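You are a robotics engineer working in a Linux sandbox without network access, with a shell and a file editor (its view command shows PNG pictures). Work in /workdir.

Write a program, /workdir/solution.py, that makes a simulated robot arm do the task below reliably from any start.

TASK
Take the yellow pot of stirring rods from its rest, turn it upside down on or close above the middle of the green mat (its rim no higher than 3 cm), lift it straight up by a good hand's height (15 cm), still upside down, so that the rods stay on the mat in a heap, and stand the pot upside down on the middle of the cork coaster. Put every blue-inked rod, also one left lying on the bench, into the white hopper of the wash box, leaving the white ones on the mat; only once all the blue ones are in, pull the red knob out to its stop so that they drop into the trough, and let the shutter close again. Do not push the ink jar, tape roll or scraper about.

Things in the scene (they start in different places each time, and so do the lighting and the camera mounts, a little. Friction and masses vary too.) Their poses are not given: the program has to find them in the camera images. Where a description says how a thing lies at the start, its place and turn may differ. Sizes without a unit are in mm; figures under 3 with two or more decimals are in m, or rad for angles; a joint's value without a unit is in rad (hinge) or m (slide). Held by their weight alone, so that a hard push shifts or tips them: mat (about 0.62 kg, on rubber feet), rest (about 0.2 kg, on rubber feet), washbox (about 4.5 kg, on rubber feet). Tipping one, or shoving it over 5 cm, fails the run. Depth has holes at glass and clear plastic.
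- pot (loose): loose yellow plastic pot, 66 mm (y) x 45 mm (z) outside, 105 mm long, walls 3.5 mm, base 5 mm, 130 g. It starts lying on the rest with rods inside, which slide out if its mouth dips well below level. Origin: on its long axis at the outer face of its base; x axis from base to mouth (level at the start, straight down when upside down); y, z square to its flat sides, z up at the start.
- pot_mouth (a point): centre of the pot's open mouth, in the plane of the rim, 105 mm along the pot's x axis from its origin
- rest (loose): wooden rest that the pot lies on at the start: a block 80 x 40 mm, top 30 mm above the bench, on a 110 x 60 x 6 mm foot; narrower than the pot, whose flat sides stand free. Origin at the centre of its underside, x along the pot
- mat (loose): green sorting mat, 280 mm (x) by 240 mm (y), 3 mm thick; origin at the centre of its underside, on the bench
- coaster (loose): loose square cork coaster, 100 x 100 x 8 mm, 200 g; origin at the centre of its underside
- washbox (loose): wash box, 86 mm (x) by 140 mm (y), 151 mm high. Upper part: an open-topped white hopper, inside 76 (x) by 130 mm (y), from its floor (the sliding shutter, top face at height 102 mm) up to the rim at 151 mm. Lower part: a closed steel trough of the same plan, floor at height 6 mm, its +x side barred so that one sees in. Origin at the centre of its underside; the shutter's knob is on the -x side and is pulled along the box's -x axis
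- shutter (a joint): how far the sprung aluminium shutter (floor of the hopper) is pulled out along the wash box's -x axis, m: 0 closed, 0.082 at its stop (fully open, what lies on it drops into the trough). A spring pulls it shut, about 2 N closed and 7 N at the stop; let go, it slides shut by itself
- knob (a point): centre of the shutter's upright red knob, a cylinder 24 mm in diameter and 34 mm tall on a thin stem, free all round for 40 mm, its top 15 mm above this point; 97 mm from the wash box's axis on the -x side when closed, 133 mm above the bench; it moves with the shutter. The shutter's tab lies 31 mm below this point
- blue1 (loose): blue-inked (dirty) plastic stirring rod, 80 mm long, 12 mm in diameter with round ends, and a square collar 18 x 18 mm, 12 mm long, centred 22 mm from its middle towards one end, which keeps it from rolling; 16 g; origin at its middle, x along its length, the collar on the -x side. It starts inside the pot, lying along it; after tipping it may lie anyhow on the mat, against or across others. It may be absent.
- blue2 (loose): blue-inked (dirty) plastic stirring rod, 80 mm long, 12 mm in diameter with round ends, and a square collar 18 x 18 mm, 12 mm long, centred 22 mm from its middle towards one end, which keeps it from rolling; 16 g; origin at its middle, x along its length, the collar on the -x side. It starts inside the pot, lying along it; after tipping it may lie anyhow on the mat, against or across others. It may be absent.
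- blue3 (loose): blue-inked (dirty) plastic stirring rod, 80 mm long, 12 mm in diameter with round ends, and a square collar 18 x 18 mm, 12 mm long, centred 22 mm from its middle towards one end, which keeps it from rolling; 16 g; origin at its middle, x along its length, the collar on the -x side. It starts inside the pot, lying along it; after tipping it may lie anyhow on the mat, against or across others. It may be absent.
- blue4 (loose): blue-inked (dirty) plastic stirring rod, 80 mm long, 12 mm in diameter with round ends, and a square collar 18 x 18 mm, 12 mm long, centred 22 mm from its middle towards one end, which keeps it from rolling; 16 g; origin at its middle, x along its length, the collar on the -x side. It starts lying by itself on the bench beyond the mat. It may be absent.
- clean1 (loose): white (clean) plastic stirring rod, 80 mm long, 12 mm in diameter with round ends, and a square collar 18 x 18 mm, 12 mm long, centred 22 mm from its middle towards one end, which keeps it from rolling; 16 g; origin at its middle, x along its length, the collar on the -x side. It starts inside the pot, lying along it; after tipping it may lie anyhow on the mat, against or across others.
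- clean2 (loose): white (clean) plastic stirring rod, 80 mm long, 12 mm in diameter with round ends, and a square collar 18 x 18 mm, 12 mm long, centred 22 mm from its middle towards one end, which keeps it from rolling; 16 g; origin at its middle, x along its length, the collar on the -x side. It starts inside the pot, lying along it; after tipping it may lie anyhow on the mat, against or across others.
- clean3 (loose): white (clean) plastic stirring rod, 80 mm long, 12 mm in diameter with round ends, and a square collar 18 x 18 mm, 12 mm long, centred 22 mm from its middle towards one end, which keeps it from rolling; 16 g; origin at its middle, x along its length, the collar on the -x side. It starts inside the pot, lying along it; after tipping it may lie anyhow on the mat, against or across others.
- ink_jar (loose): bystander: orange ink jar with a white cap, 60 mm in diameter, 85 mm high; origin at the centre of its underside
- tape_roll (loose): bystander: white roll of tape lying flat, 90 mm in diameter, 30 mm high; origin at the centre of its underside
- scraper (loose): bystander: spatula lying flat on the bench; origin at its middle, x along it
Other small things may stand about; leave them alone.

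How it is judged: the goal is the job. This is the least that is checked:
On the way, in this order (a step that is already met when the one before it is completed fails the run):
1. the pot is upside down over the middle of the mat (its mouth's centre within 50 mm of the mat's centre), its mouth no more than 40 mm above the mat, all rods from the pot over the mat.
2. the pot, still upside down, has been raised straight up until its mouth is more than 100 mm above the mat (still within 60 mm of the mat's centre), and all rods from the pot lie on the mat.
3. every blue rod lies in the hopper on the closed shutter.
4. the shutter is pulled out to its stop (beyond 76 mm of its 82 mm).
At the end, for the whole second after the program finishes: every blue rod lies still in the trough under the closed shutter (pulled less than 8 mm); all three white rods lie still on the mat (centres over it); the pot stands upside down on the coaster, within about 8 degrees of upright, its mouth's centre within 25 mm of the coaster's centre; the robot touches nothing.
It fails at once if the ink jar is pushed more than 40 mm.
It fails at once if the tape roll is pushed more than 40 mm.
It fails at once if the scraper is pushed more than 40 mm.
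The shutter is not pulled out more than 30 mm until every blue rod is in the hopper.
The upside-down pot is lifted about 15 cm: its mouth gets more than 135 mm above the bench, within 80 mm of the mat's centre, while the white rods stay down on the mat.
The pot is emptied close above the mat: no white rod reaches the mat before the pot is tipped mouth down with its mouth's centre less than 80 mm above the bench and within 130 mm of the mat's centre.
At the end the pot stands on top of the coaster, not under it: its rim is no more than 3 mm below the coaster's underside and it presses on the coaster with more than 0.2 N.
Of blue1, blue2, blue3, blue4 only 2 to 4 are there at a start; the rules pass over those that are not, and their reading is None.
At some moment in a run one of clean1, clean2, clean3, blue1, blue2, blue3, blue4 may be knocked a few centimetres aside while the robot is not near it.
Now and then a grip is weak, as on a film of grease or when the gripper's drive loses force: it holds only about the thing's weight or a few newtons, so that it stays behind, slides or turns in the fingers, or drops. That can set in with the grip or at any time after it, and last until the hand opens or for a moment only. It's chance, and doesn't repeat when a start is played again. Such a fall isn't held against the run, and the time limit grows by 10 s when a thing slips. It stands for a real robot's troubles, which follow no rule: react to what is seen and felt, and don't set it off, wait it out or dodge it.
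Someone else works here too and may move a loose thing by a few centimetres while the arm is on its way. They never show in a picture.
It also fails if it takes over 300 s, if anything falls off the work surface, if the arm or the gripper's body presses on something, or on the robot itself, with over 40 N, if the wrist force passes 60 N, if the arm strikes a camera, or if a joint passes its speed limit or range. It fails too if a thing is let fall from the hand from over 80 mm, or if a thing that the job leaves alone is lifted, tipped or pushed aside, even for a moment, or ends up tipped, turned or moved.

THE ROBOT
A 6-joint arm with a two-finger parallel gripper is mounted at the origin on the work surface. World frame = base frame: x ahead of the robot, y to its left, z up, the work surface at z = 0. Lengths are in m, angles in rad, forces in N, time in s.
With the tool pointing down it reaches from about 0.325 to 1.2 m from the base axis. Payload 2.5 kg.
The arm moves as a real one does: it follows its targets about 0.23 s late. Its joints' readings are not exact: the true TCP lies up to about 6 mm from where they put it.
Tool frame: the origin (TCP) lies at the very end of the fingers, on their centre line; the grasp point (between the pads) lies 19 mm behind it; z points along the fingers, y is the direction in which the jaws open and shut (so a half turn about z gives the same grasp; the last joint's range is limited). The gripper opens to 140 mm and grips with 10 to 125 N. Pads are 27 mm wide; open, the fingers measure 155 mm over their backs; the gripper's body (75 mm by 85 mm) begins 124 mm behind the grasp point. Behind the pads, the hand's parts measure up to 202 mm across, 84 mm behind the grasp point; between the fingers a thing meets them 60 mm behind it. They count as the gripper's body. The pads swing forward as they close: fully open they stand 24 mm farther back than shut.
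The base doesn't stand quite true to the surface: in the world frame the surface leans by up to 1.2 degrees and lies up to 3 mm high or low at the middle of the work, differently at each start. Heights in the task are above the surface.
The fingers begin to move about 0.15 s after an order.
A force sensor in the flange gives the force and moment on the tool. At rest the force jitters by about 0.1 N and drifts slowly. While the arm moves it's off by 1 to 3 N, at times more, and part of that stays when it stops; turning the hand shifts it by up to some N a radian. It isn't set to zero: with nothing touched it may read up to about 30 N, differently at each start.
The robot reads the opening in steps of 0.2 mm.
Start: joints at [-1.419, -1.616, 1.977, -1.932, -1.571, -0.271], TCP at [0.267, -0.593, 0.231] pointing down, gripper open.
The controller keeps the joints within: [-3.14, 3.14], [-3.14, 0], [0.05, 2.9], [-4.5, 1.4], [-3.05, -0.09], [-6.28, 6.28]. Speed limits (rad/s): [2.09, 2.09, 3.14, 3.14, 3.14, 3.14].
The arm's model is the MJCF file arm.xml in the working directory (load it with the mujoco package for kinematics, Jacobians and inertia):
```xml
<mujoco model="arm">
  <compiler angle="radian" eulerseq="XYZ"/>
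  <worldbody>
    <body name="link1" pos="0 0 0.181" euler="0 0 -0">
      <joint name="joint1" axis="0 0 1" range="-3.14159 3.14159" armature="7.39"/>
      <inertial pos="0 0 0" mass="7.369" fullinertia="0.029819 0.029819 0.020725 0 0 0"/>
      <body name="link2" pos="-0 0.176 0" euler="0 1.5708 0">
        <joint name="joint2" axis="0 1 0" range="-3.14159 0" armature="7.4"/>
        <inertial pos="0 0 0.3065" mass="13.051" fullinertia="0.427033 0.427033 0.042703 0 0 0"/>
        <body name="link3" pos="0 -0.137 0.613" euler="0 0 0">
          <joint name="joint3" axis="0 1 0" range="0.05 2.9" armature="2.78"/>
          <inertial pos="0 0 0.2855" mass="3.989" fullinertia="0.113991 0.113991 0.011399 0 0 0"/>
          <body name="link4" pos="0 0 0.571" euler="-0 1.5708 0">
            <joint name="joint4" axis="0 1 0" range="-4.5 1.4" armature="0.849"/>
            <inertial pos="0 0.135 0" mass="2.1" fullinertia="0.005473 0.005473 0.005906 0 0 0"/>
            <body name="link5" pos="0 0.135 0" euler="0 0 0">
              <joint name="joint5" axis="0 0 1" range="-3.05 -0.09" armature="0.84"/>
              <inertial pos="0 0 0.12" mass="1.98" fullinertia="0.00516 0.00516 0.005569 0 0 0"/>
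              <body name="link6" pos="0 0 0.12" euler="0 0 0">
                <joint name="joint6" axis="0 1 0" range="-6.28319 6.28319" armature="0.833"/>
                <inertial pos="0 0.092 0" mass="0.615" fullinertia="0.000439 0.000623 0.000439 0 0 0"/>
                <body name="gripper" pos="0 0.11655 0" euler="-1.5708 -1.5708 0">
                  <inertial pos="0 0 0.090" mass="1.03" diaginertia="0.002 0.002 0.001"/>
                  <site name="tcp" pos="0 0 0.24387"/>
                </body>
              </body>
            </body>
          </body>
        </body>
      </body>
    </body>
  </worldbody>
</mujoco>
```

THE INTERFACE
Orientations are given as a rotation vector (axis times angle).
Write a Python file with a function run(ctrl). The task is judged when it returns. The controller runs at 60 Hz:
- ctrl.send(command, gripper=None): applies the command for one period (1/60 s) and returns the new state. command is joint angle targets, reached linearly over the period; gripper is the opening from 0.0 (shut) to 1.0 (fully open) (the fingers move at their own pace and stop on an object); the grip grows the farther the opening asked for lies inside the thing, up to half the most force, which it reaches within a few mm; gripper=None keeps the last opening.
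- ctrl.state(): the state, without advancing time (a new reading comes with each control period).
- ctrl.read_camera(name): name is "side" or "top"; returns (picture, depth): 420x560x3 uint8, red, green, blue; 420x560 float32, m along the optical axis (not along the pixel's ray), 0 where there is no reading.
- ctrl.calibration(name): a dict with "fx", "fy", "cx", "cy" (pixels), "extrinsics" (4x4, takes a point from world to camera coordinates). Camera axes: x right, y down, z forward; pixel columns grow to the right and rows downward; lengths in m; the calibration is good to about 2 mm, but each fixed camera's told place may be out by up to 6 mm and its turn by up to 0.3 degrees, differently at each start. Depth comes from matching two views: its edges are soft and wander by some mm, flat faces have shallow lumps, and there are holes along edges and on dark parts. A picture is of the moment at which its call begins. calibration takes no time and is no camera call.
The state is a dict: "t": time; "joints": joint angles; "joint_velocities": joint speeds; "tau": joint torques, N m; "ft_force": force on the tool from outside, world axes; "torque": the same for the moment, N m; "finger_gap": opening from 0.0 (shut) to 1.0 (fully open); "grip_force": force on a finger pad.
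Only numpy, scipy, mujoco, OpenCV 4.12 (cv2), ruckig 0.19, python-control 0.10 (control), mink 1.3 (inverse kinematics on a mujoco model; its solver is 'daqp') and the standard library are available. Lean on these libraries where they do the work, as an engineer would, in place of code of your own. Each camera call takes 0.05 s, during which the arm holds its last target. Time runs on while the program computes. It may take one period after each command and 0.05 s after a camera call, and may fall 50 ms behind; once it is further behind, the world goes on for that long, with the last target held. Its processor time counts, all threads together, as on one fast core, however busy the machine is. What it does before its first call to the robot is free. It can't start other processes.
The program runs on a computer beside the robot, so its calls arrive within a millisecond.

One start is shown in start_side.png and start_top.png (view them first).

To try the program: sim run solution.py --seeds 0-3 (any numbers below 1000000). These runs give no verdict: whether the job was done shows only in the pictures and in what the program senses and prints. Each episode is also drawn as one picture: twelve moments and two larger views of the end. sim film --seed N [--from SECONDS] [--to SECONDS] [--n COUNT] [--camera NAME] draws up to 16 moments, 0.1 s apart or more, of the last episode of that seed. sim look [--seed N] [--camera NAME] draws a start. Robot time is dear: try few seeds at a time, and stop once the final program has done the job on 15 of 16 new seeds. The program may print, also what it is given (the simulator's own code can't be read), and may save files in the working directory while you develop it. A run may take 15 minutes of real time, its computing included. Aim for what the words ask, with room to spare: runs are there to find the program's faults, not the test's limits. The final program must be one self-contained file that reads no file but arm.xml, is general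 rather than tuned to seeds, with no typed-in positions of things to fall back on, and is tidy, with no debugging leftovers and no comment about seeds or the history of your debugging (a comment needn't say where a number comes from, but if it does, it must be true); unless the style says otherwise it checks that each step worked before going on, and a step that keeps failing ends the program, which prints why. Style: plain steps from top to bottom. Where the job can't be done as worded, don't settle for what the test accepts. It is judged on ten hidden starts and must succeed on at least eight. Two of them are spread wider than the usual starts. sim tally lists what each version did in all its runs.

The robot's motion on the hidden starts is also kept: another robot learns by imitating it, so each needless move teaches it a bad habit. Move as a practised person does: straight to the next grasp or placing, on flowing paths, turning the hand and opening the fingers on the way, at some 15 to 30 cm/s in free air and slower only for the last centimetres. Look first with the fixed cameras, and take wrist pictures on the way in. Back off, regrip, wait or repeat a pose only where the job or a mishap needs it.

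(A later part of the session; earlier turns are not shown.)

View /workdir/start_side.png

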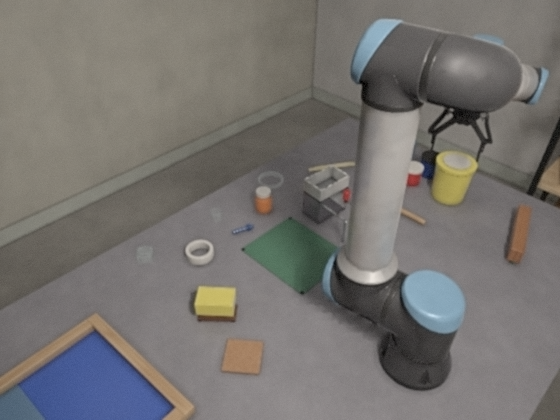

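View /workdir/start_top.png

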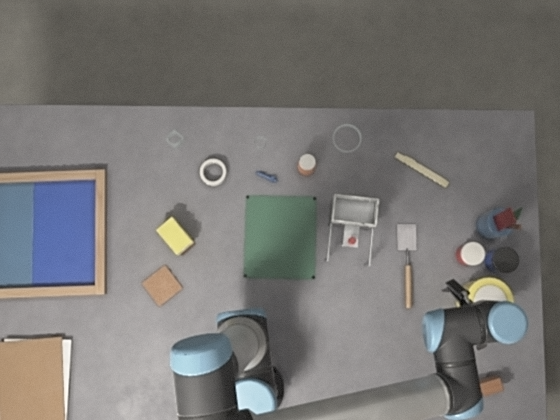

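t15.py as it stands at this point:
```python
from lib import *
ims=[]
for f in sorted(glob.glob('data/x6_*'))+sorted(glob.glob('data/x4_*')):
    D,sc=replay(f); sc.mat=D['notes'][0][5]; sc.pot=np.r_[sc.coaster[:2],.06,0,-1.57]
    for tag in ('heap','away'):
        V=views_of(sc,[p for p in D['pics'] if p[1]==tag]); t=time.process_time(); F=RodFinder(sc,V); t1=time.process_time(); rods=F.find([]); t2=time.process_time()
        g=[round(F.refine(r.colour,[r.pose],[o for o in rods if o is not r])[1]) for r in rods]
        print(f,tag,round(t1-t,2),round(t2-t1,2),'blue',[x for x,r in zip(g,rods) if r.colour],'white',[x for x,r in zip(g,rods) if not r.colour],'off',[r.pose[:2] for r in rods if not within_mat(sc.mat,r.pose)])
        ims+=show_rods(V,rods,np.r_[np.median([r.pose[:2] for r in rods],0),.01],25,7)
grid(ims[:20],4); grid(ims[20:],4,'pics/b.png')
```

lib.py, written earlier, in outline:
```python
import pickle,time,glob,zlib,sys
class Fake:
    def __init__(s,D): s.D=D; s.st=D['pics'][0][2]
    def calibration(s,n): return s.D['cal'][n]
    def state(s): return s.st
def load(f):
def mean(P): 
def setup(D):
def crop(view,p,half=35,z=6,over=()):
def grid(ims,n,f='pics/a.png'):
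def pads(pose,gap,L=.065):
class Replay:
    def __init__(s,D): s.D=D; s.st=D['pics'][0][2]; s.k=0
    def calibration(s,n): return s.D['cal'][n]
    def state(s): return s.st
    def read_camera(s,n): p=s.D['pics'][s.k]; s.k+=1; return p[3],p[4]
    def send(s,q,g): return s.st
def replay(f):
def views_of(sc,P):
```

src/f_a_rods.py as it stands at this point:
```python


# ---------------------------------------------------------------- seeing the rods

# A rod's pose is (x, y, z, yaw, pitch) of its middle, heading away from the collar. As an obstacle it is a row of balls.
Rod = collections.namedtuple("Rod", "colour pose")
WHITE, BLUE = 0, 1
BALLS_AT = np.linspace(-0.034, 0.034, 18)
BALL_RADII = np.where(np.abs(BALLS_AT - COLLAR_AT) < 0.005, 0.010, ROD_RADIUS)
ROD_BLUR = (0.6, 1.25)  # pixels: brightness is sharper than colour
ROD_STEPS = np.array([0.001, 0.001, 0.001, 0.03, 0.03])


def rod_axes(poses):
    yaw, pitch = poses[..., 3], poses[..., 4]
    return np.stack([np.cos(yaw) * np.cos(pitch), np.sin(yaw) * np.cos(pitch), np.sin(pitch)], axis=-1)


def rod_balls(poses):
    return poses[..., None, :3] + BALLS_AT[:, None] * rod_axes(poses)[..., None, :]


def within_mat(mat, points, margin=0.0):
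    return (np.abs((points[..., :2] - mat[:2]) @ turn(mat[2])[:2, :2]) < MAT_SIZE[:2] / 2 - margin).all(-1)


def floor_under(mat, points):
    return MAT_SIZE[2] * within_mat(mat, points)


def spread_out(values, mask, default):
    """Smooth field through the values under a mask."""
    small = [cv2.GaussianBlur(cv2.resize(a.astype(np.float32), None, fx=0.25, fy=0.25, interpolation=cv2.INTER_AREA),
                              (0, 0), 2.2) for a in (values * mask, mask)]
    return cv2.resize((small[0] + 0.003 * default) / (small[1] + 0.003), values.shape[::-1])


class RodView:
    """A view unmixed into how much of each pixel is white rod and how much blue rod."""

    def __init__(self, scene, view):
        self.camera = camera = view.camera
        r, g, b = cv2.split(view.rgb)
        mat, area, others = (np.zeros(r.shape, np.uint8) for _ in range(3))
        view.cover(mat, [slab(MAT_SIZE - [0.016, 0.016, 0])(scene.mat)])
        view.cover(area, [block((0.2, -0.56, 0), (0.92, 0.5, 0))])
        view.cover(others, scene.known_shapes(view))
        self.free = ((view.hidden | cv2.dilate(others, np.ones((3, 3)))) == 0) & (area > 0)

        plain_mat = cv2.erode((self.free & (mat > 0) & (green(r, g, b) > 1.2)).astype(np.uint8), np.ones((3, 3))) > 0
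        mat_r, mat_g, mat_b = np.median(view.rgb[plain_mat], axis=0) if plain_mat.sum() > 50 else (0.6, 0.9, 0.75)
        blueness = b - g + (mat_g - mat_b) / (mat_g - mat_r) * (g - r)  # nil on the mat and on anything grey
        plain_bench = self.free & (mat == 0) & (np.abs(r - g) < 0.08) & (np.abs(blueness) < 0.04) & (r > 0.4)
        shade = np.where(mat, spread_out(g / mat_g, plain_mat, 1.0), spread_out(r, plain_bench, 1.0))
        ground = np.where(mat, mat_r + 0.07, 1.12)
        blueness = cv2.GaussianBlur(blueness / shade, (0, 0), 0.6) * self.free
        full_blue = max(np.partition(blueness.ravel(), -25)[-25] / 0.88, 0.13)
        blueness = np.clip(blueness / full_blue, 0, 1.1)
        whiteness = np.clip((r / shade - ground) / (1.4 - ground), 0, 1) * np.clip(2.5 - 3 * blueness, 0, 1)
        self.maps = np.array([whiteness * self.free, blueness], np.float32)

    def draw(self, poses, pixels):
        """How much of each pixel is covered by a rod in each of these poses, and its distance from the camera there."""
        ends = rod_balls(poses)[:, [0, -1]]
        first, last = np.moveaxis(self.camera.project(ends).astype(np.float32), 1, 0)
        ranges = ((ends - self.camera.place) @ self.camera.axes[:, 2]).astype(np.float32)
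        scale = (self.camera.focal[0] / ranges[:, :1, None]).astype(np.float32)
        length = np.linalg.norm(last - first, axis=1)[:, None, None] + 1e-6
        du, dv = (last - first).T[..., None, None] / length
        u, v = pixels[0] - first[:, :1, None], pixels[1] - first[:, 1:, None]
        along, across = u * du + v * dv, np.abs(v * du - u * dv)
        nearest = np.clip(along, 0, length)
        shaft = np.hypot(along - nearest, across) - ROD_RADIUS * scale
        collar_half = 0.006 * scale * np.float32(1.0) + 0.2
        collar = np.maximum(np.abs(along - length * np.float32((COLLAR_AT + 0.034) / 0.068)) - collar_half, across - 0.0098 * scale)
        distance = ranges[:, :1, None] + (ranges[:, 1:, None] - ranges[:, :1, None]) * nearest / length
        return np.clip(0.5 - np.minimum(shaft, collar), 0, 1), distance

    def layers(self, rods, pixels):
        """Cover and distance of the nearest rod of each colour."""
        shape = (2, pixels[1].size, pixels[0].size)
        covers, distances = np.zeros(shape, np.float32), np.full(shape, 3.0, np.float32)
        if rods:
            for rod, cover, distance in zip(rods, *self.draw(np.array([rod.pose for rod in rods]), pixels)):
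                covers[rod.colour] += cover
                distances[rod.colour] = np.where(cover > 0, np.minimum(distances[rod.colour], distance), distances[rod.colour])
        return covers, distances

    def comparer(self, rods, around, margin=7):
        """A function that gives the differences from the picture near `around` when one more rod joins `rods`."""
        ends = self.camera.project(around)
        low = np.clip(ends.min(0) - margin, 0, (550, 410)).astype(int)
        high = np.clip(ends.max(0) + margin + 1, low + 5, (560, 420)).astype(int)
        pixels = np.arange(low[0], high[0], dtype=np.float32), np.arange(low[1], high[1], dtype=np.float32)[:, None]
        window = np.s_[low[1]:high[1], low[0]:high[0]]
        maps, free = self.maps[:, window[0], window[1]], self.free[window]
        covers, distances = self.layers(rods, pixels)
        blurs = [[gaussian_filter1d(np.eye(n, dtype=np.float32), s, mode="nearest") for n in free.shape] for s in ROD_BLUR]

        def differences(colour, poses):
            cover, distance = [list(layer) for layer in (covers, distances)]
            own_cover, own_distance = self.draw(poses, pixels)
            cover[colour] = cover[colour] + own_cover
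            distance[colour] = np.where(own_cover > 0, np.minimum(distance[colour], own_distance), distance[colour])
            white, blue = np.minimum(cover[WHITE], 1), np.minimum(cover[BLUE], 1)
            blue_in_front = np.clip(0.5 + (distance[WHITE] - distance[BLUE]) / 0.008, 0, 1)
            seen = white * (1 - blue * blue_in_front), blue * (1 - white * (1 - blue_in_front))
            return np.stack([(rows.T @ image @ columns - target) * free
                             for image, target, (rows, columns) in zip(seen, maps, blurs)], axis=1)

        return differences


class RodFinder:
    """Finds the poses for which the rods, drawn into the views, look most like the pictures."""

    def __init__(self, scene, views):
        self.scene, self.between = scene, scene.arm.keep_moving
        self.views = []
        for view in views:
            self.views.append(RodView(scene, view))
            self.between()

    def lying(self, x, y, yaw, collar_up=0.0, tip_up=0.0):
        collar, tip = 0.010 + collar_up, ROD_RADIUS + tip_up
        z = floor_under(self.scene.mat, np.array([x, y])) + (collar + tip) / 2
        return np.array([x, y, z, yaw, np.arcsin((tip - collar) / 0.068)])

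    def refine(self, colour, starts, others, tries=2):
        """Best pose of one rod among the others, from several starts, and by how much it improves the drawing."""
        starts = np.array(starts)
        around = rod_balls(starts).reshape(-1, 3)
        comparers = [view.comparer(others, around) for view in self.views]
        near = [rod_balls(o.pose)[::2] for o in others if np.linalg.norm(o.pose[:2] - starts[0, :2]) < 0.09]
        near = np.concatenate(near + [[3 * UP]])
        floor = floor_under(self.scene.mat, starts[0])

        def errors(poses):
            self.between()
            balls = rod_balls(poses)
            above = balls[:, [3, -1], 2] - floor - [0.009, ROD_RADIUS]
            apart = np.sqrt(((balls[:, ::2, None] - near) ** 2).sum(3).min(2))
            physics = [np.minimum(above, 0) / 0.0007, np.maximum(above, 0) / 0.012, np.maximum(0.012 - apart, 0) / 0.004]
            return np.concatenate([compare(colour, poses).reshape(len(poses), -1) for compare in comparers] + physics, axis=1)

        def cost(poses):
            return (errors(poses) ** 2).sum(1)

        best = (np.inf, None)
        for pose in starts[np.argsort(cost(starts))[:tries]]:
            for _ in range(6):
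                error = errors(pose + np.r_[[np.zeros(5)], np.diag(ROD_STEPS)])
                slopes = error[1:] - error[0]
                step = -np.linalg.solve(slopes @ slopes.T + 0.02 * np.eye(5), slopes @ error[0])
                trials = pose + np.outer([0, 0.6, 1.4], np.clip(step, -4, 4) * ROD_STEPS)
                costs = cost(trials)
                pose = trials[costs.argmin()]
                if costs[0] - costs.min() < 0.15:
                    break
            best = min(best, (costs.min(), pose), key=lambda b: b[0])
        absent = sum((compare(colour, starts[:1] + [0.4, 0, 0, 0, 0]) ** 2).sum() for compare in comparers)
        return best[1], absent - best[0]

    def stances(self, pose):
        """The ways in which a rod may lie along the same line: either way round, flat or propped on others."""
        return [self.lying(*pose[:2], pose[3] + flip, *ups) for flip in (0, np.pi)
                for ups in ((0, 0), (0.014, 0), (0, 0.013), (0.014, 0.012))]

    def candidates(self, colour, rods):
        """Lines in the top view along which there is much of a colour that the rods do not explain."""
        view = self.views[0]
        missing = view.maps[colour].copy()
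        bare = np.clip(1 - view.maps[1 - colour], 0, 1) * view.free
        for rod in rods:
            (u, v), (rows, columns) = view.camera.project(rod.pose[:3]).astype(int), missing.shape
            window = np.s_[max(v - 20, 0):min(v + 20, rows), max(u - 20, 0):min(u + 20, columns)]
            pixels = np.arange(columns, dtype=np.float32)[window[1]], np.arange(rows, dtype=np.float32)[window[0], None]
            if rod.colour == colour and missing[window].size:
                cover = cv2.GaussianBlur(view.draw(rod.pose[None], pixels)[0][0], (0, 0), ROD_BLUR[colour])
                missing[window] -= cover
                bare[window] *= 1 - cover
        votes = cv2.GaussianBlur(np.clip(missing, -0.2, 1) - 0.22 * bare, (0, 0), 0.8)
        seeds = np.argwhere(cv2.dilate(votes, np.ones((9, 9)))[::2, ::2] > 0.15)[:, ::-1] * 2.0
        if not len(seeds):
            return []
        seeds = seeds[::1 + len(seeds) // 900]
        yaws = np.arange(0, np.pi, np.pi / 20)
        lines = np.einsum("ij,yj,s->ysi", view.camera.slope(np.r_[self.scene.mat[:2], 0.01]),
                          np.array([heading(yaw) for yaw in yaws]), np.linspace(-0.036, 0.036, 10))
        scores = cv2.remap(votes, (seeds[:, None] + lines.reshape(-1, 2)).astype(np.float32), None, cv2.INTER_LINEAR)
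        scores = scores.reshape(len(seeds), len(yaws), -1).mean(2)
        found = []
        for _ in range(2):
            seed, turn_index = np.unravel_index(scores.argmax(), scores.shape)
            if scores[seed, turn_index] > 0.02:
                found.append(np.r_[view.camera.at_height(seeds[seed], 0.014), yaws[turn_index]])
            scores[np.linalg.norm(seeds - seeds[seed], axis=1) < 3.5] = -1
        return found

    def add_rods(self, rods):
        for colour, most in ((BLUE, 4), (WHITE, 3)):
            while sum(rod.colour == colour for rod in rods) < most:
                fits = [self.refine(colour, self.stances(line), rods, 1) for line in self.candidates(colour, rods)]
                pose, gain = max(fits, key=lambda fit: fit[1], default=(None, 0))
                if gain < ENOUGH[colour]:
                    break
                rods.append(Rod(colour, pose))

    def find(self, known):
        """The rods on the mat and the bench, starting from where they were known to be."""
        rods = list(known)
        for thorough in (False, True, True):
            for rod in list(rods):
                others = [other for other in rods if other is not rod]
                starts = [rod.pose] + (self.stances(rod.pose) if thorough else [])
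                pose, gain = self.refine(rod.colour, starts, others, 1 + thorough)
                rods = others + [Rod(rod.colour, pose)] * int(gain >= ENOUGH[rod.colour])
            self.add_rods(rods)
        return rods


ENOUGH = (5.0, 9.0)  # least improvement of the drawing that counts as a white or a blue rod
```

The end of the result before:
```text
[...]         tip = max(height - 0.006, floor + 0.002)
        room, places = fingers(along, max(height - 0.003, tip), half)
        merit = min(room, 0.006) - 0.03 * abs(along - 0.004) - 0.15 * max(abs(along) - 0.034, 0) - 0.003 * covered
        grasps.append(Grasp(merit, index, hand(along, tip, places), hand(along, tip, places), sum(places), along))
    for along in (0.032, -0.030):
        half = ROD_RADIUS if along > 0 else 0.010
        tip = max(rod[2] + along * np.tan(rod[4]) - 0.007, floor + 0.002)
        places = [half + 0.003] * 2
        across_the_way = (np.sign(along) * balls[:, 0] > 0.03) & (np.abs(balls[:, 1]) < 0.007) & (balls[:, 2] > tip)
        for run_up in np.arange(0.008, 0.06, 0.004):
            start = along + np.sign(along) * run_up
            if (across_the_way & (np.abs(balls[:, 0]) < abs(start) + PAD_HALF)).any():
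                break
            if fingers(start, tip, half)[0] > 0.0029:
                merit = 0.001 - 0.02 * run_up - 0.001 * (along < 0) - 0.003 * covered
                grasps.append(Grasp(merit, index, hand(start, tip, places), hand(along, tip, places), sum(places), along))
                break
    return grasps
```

```bash
cd /workdir; python - <<'E'
import re
p='src/f_a_rods.py'; s=open(p).read()
s=s.replace('''        mat, area, others = (np.zeros(r.shape, np.uint8) for _ in range(3))
''','''        mat, by_mat, area, others = (np.zeros(r.shape, np.uint8) for _ in range(4))
''')
s=s.replace('''        view.cover(area, [block''','''        view.cover(by_mat, [slab(MAT_SIZE + [0.1, 0.1, 0])(scene.mat)])
        view.cover(area, [block''')
s=s.replace("np.array([whiteness * self.free, blueness]","np.array([whiteness * self.free * by_mat, blueness]")
s=s.replace('''

ENOUGH = (5.0, 9.0)  # least improvement of the drawing that counts as a white or a blue rod
''','')
s=s.replace('''ROD_STEPS =''','''ENOUGH = (5.0, 9.0)  # least improvement of the drawing that counts as a white or a blue rod
ROD_STEPS =''')
open(p,'w').write(s)
E
python t15.py
```

View /workdir/start_side.png

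View /workdir/start_top.png

```text
data/x6_11845.pkl heap 0.02 0.15 blue [147, 87, 107, 51] white [156, 31] off [array([ 0.614 , -0.0795])]
data/x6_11845.pkl away 0.02 0.15 blue [146, 85, 113, 44] white [154, 31] off [array([ 0.6147, -0.0834])]
data/x6_12693.pkl heap 0.02 0.15 blue [242, 97] white [152, 63, 63] off [array([ 0.6278, -0.0146])]
data/x6_12693.pkl away 0.02 0.15 blue [232, 110] white [105, 35, 24] off [array([ 0.6276, -0.0145])]
data/x6_14462.pkl heap 0.02 0.11 blue [67, 80, 56, 34] white [] off [array([ 0.6856, -0.0302])]
data/x6_14462.pkl away 0.02 0.16 blue [84, 108, 43, 61] white [34, 74] off [array([ 0.6862, -0.0305])]
data/x6_16112.pkl heap 0.02 0.15 blue [235, 60] white [158, 142, 59] off [array([ 0.673 , -0.1376])]
data/x6_16112.pkl away 0.02 0.12 blue [231, 93] white [153, 138, 53] off [array([ 0.6728, -0.1369])]
data/x6_29729.pkl heap 0.02 0.17 blue [118, 128, 122] white [121, 103, 71] off [array([0.2315, 0.09  ])]
data/x6_29729.pkl away 0.02 0.15 blue [121, 132, 61] white [129, 107, 71] off [array([0.2313, 0.0901])]
data/x6_7326.pkl heap 0.02 0.15 blue [153, 169] white [153, 64, 60] off []
data/x6_7326.pkl away 0.02 0.16 blue [157, 171] white [155, 56, 59] off []
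data/x4_14462.pkl heap 0.02 0.15 blue [104, 141, 89, 74] white [123, 96, 10] off [array([ 0.6137, -0.1332]), array([ 0.6855, -0.031 ])]
data/x4_14462.pkl away 0.02 0.15 blue [106, 135, 69, 67] white [120, 132, 71] off [array([ 0.6863, -0.0309]), array([ 0.6127, -0.131 ])]
data/x4_20054.pkl heap 0.02 0.15 blue [94, 112, 47, 94] white [106, 107, 96] off [array([0.6204, 0.1261])]
data/x4_20054.pkl away 0.02 0.15 blue [97, 108, 99, 100] white [141, 129, 124] off [array([0.6197, 0.127 ])]
data/x4_23350.pkl heap 0.02 0.13 blue [137, 85] white [71, 22] off []
data/x4_23350.pkl away 0.02 0.13 blue [126, 111] white [114, 85, 45] off []
data/x4_7326.pkl heap 0.02 0.14 blue [152, 149] white [143, 28] off []
data/x4_7326.pkl away 0.02 0.16 blue [225, 153] white [168, 39, 16] off []
```

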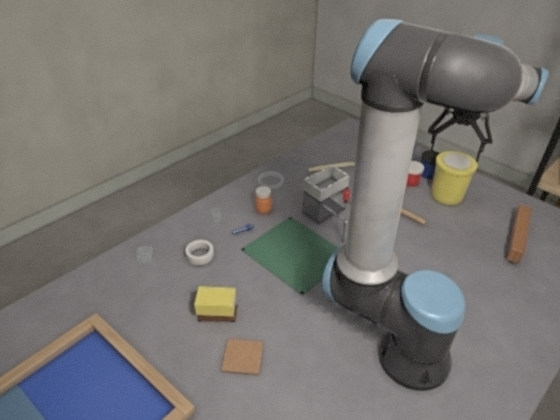

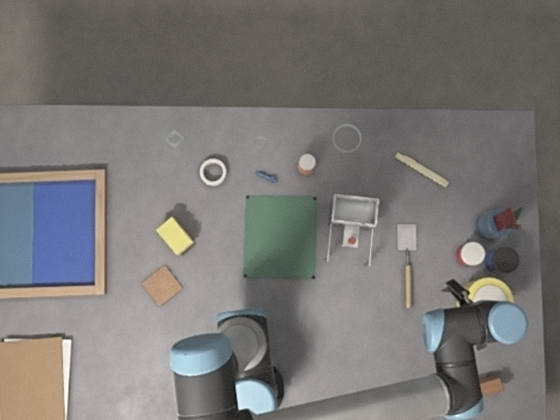

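View /workdir/pics/a.png

View /workdir/pics/b.png

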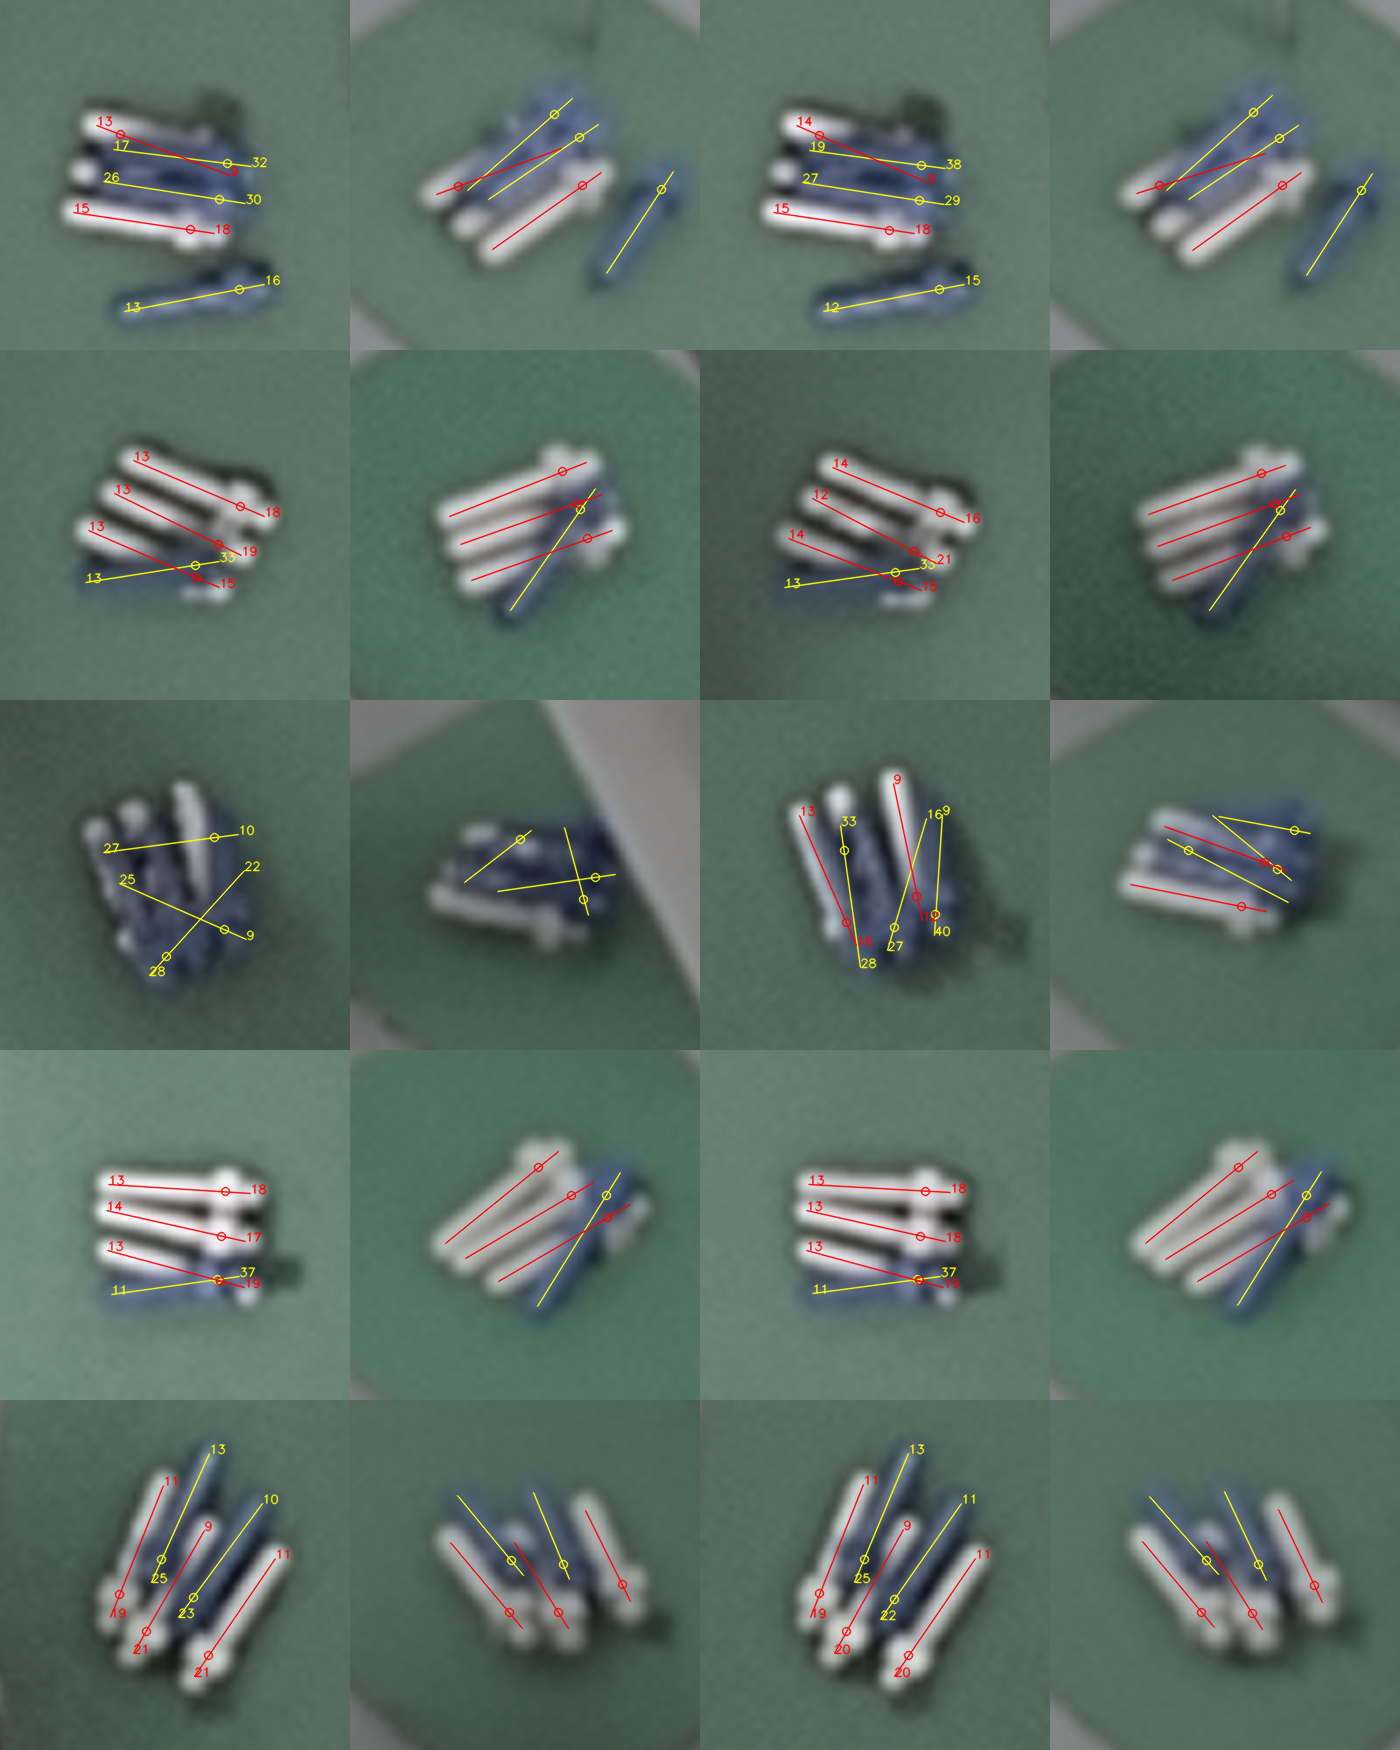

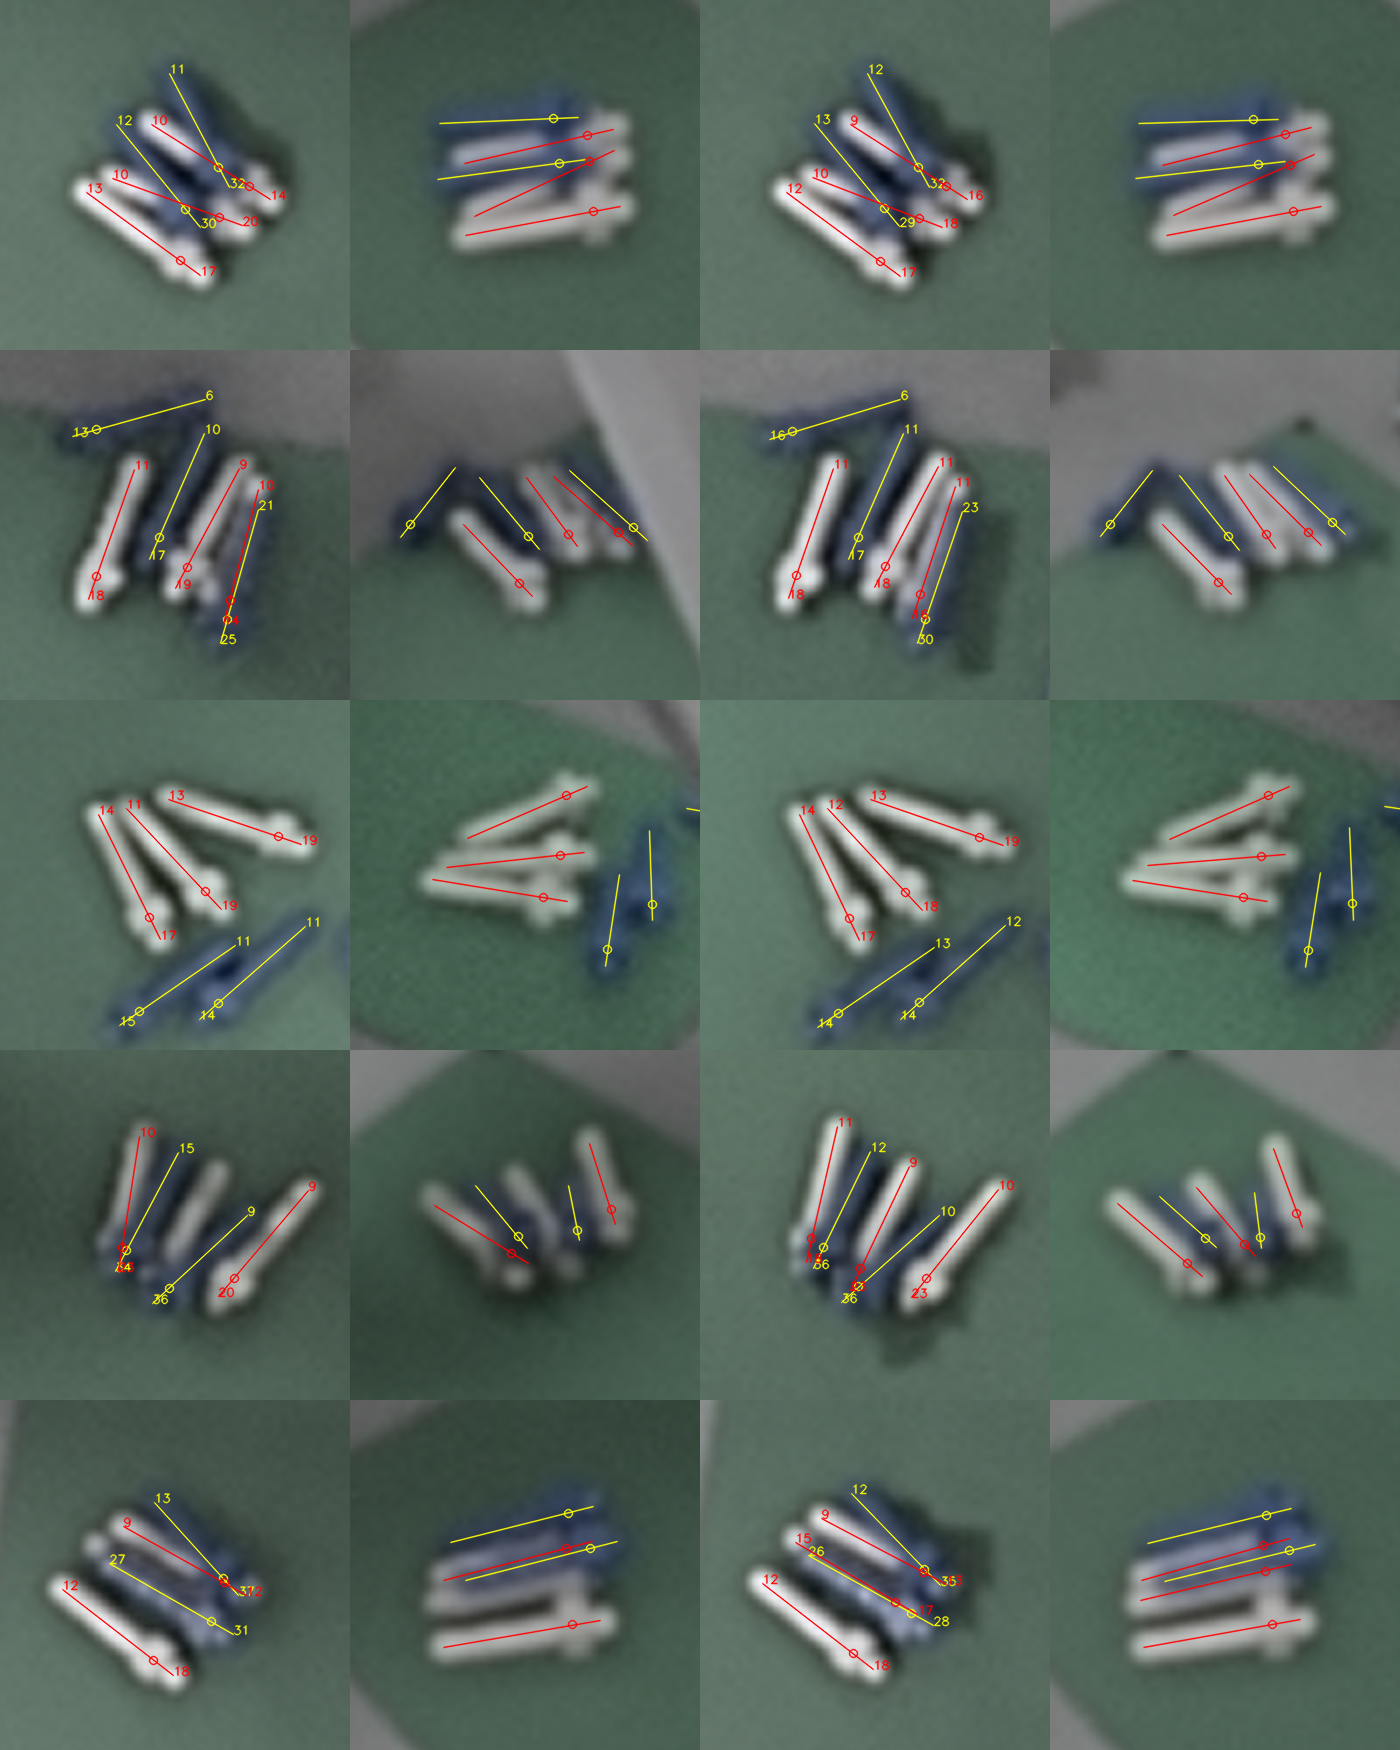

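```bash
cd /workdir; cat > t16.py <<'E'
from lib import *
ims=[]
for f in ['data/x6_29729.pkl','data/x4_20054.pkl','data/x6_11845.pkl']:
    D,sc=replay(f); print(sc.cameras[0].place,sc.cameras[1].place,sc.mat,sc.washbox)
    V=views_of(sc,[p for p in D['pics'] if p[1]=='away'])
    for v in V:
        im=np.clip(v.rgb*125,0,255).astype(np.uint8)[...,::-1].copy()
        cv2.drawContours(im,cv2.findContours(v.hidden,cv2.RETR_LIST,cv2.CHAIN_APPROX_NONE)[0],-1,(0,255,255),1)
        cv2.circle(im,tuple(v.camera.project(np.array([.2315,.09,.01])).astype(int).tolist()),12,(0,0,255),1)
        ims.append(cv2.resize(im,None,fx=1.4,fy=1.4))
grid(ims,2)
E
python t16.py
```

View /workdir/pics/a.png

```text
[ 0.3178 -0.0852  1.8674] [-0.2403  0.7897  1.1231] [0.4744 0.0473 3.0623] [ 0.5156 -0.1928 -0.2075]
[ 0.3142 -0.0797  1.8813] [-0.2232  0.8137  1.1176] [ 0.5797 -0.072   0.133 ] [ 0.5478 -0.3258 -0.0767]
[ 0.3123 -0.0928  1.8849] [-0.2074  0.7845  1.1326] [ 0.4126 -0.0726  3.0109] [ 0.617  -0.229  -0.0667]
```

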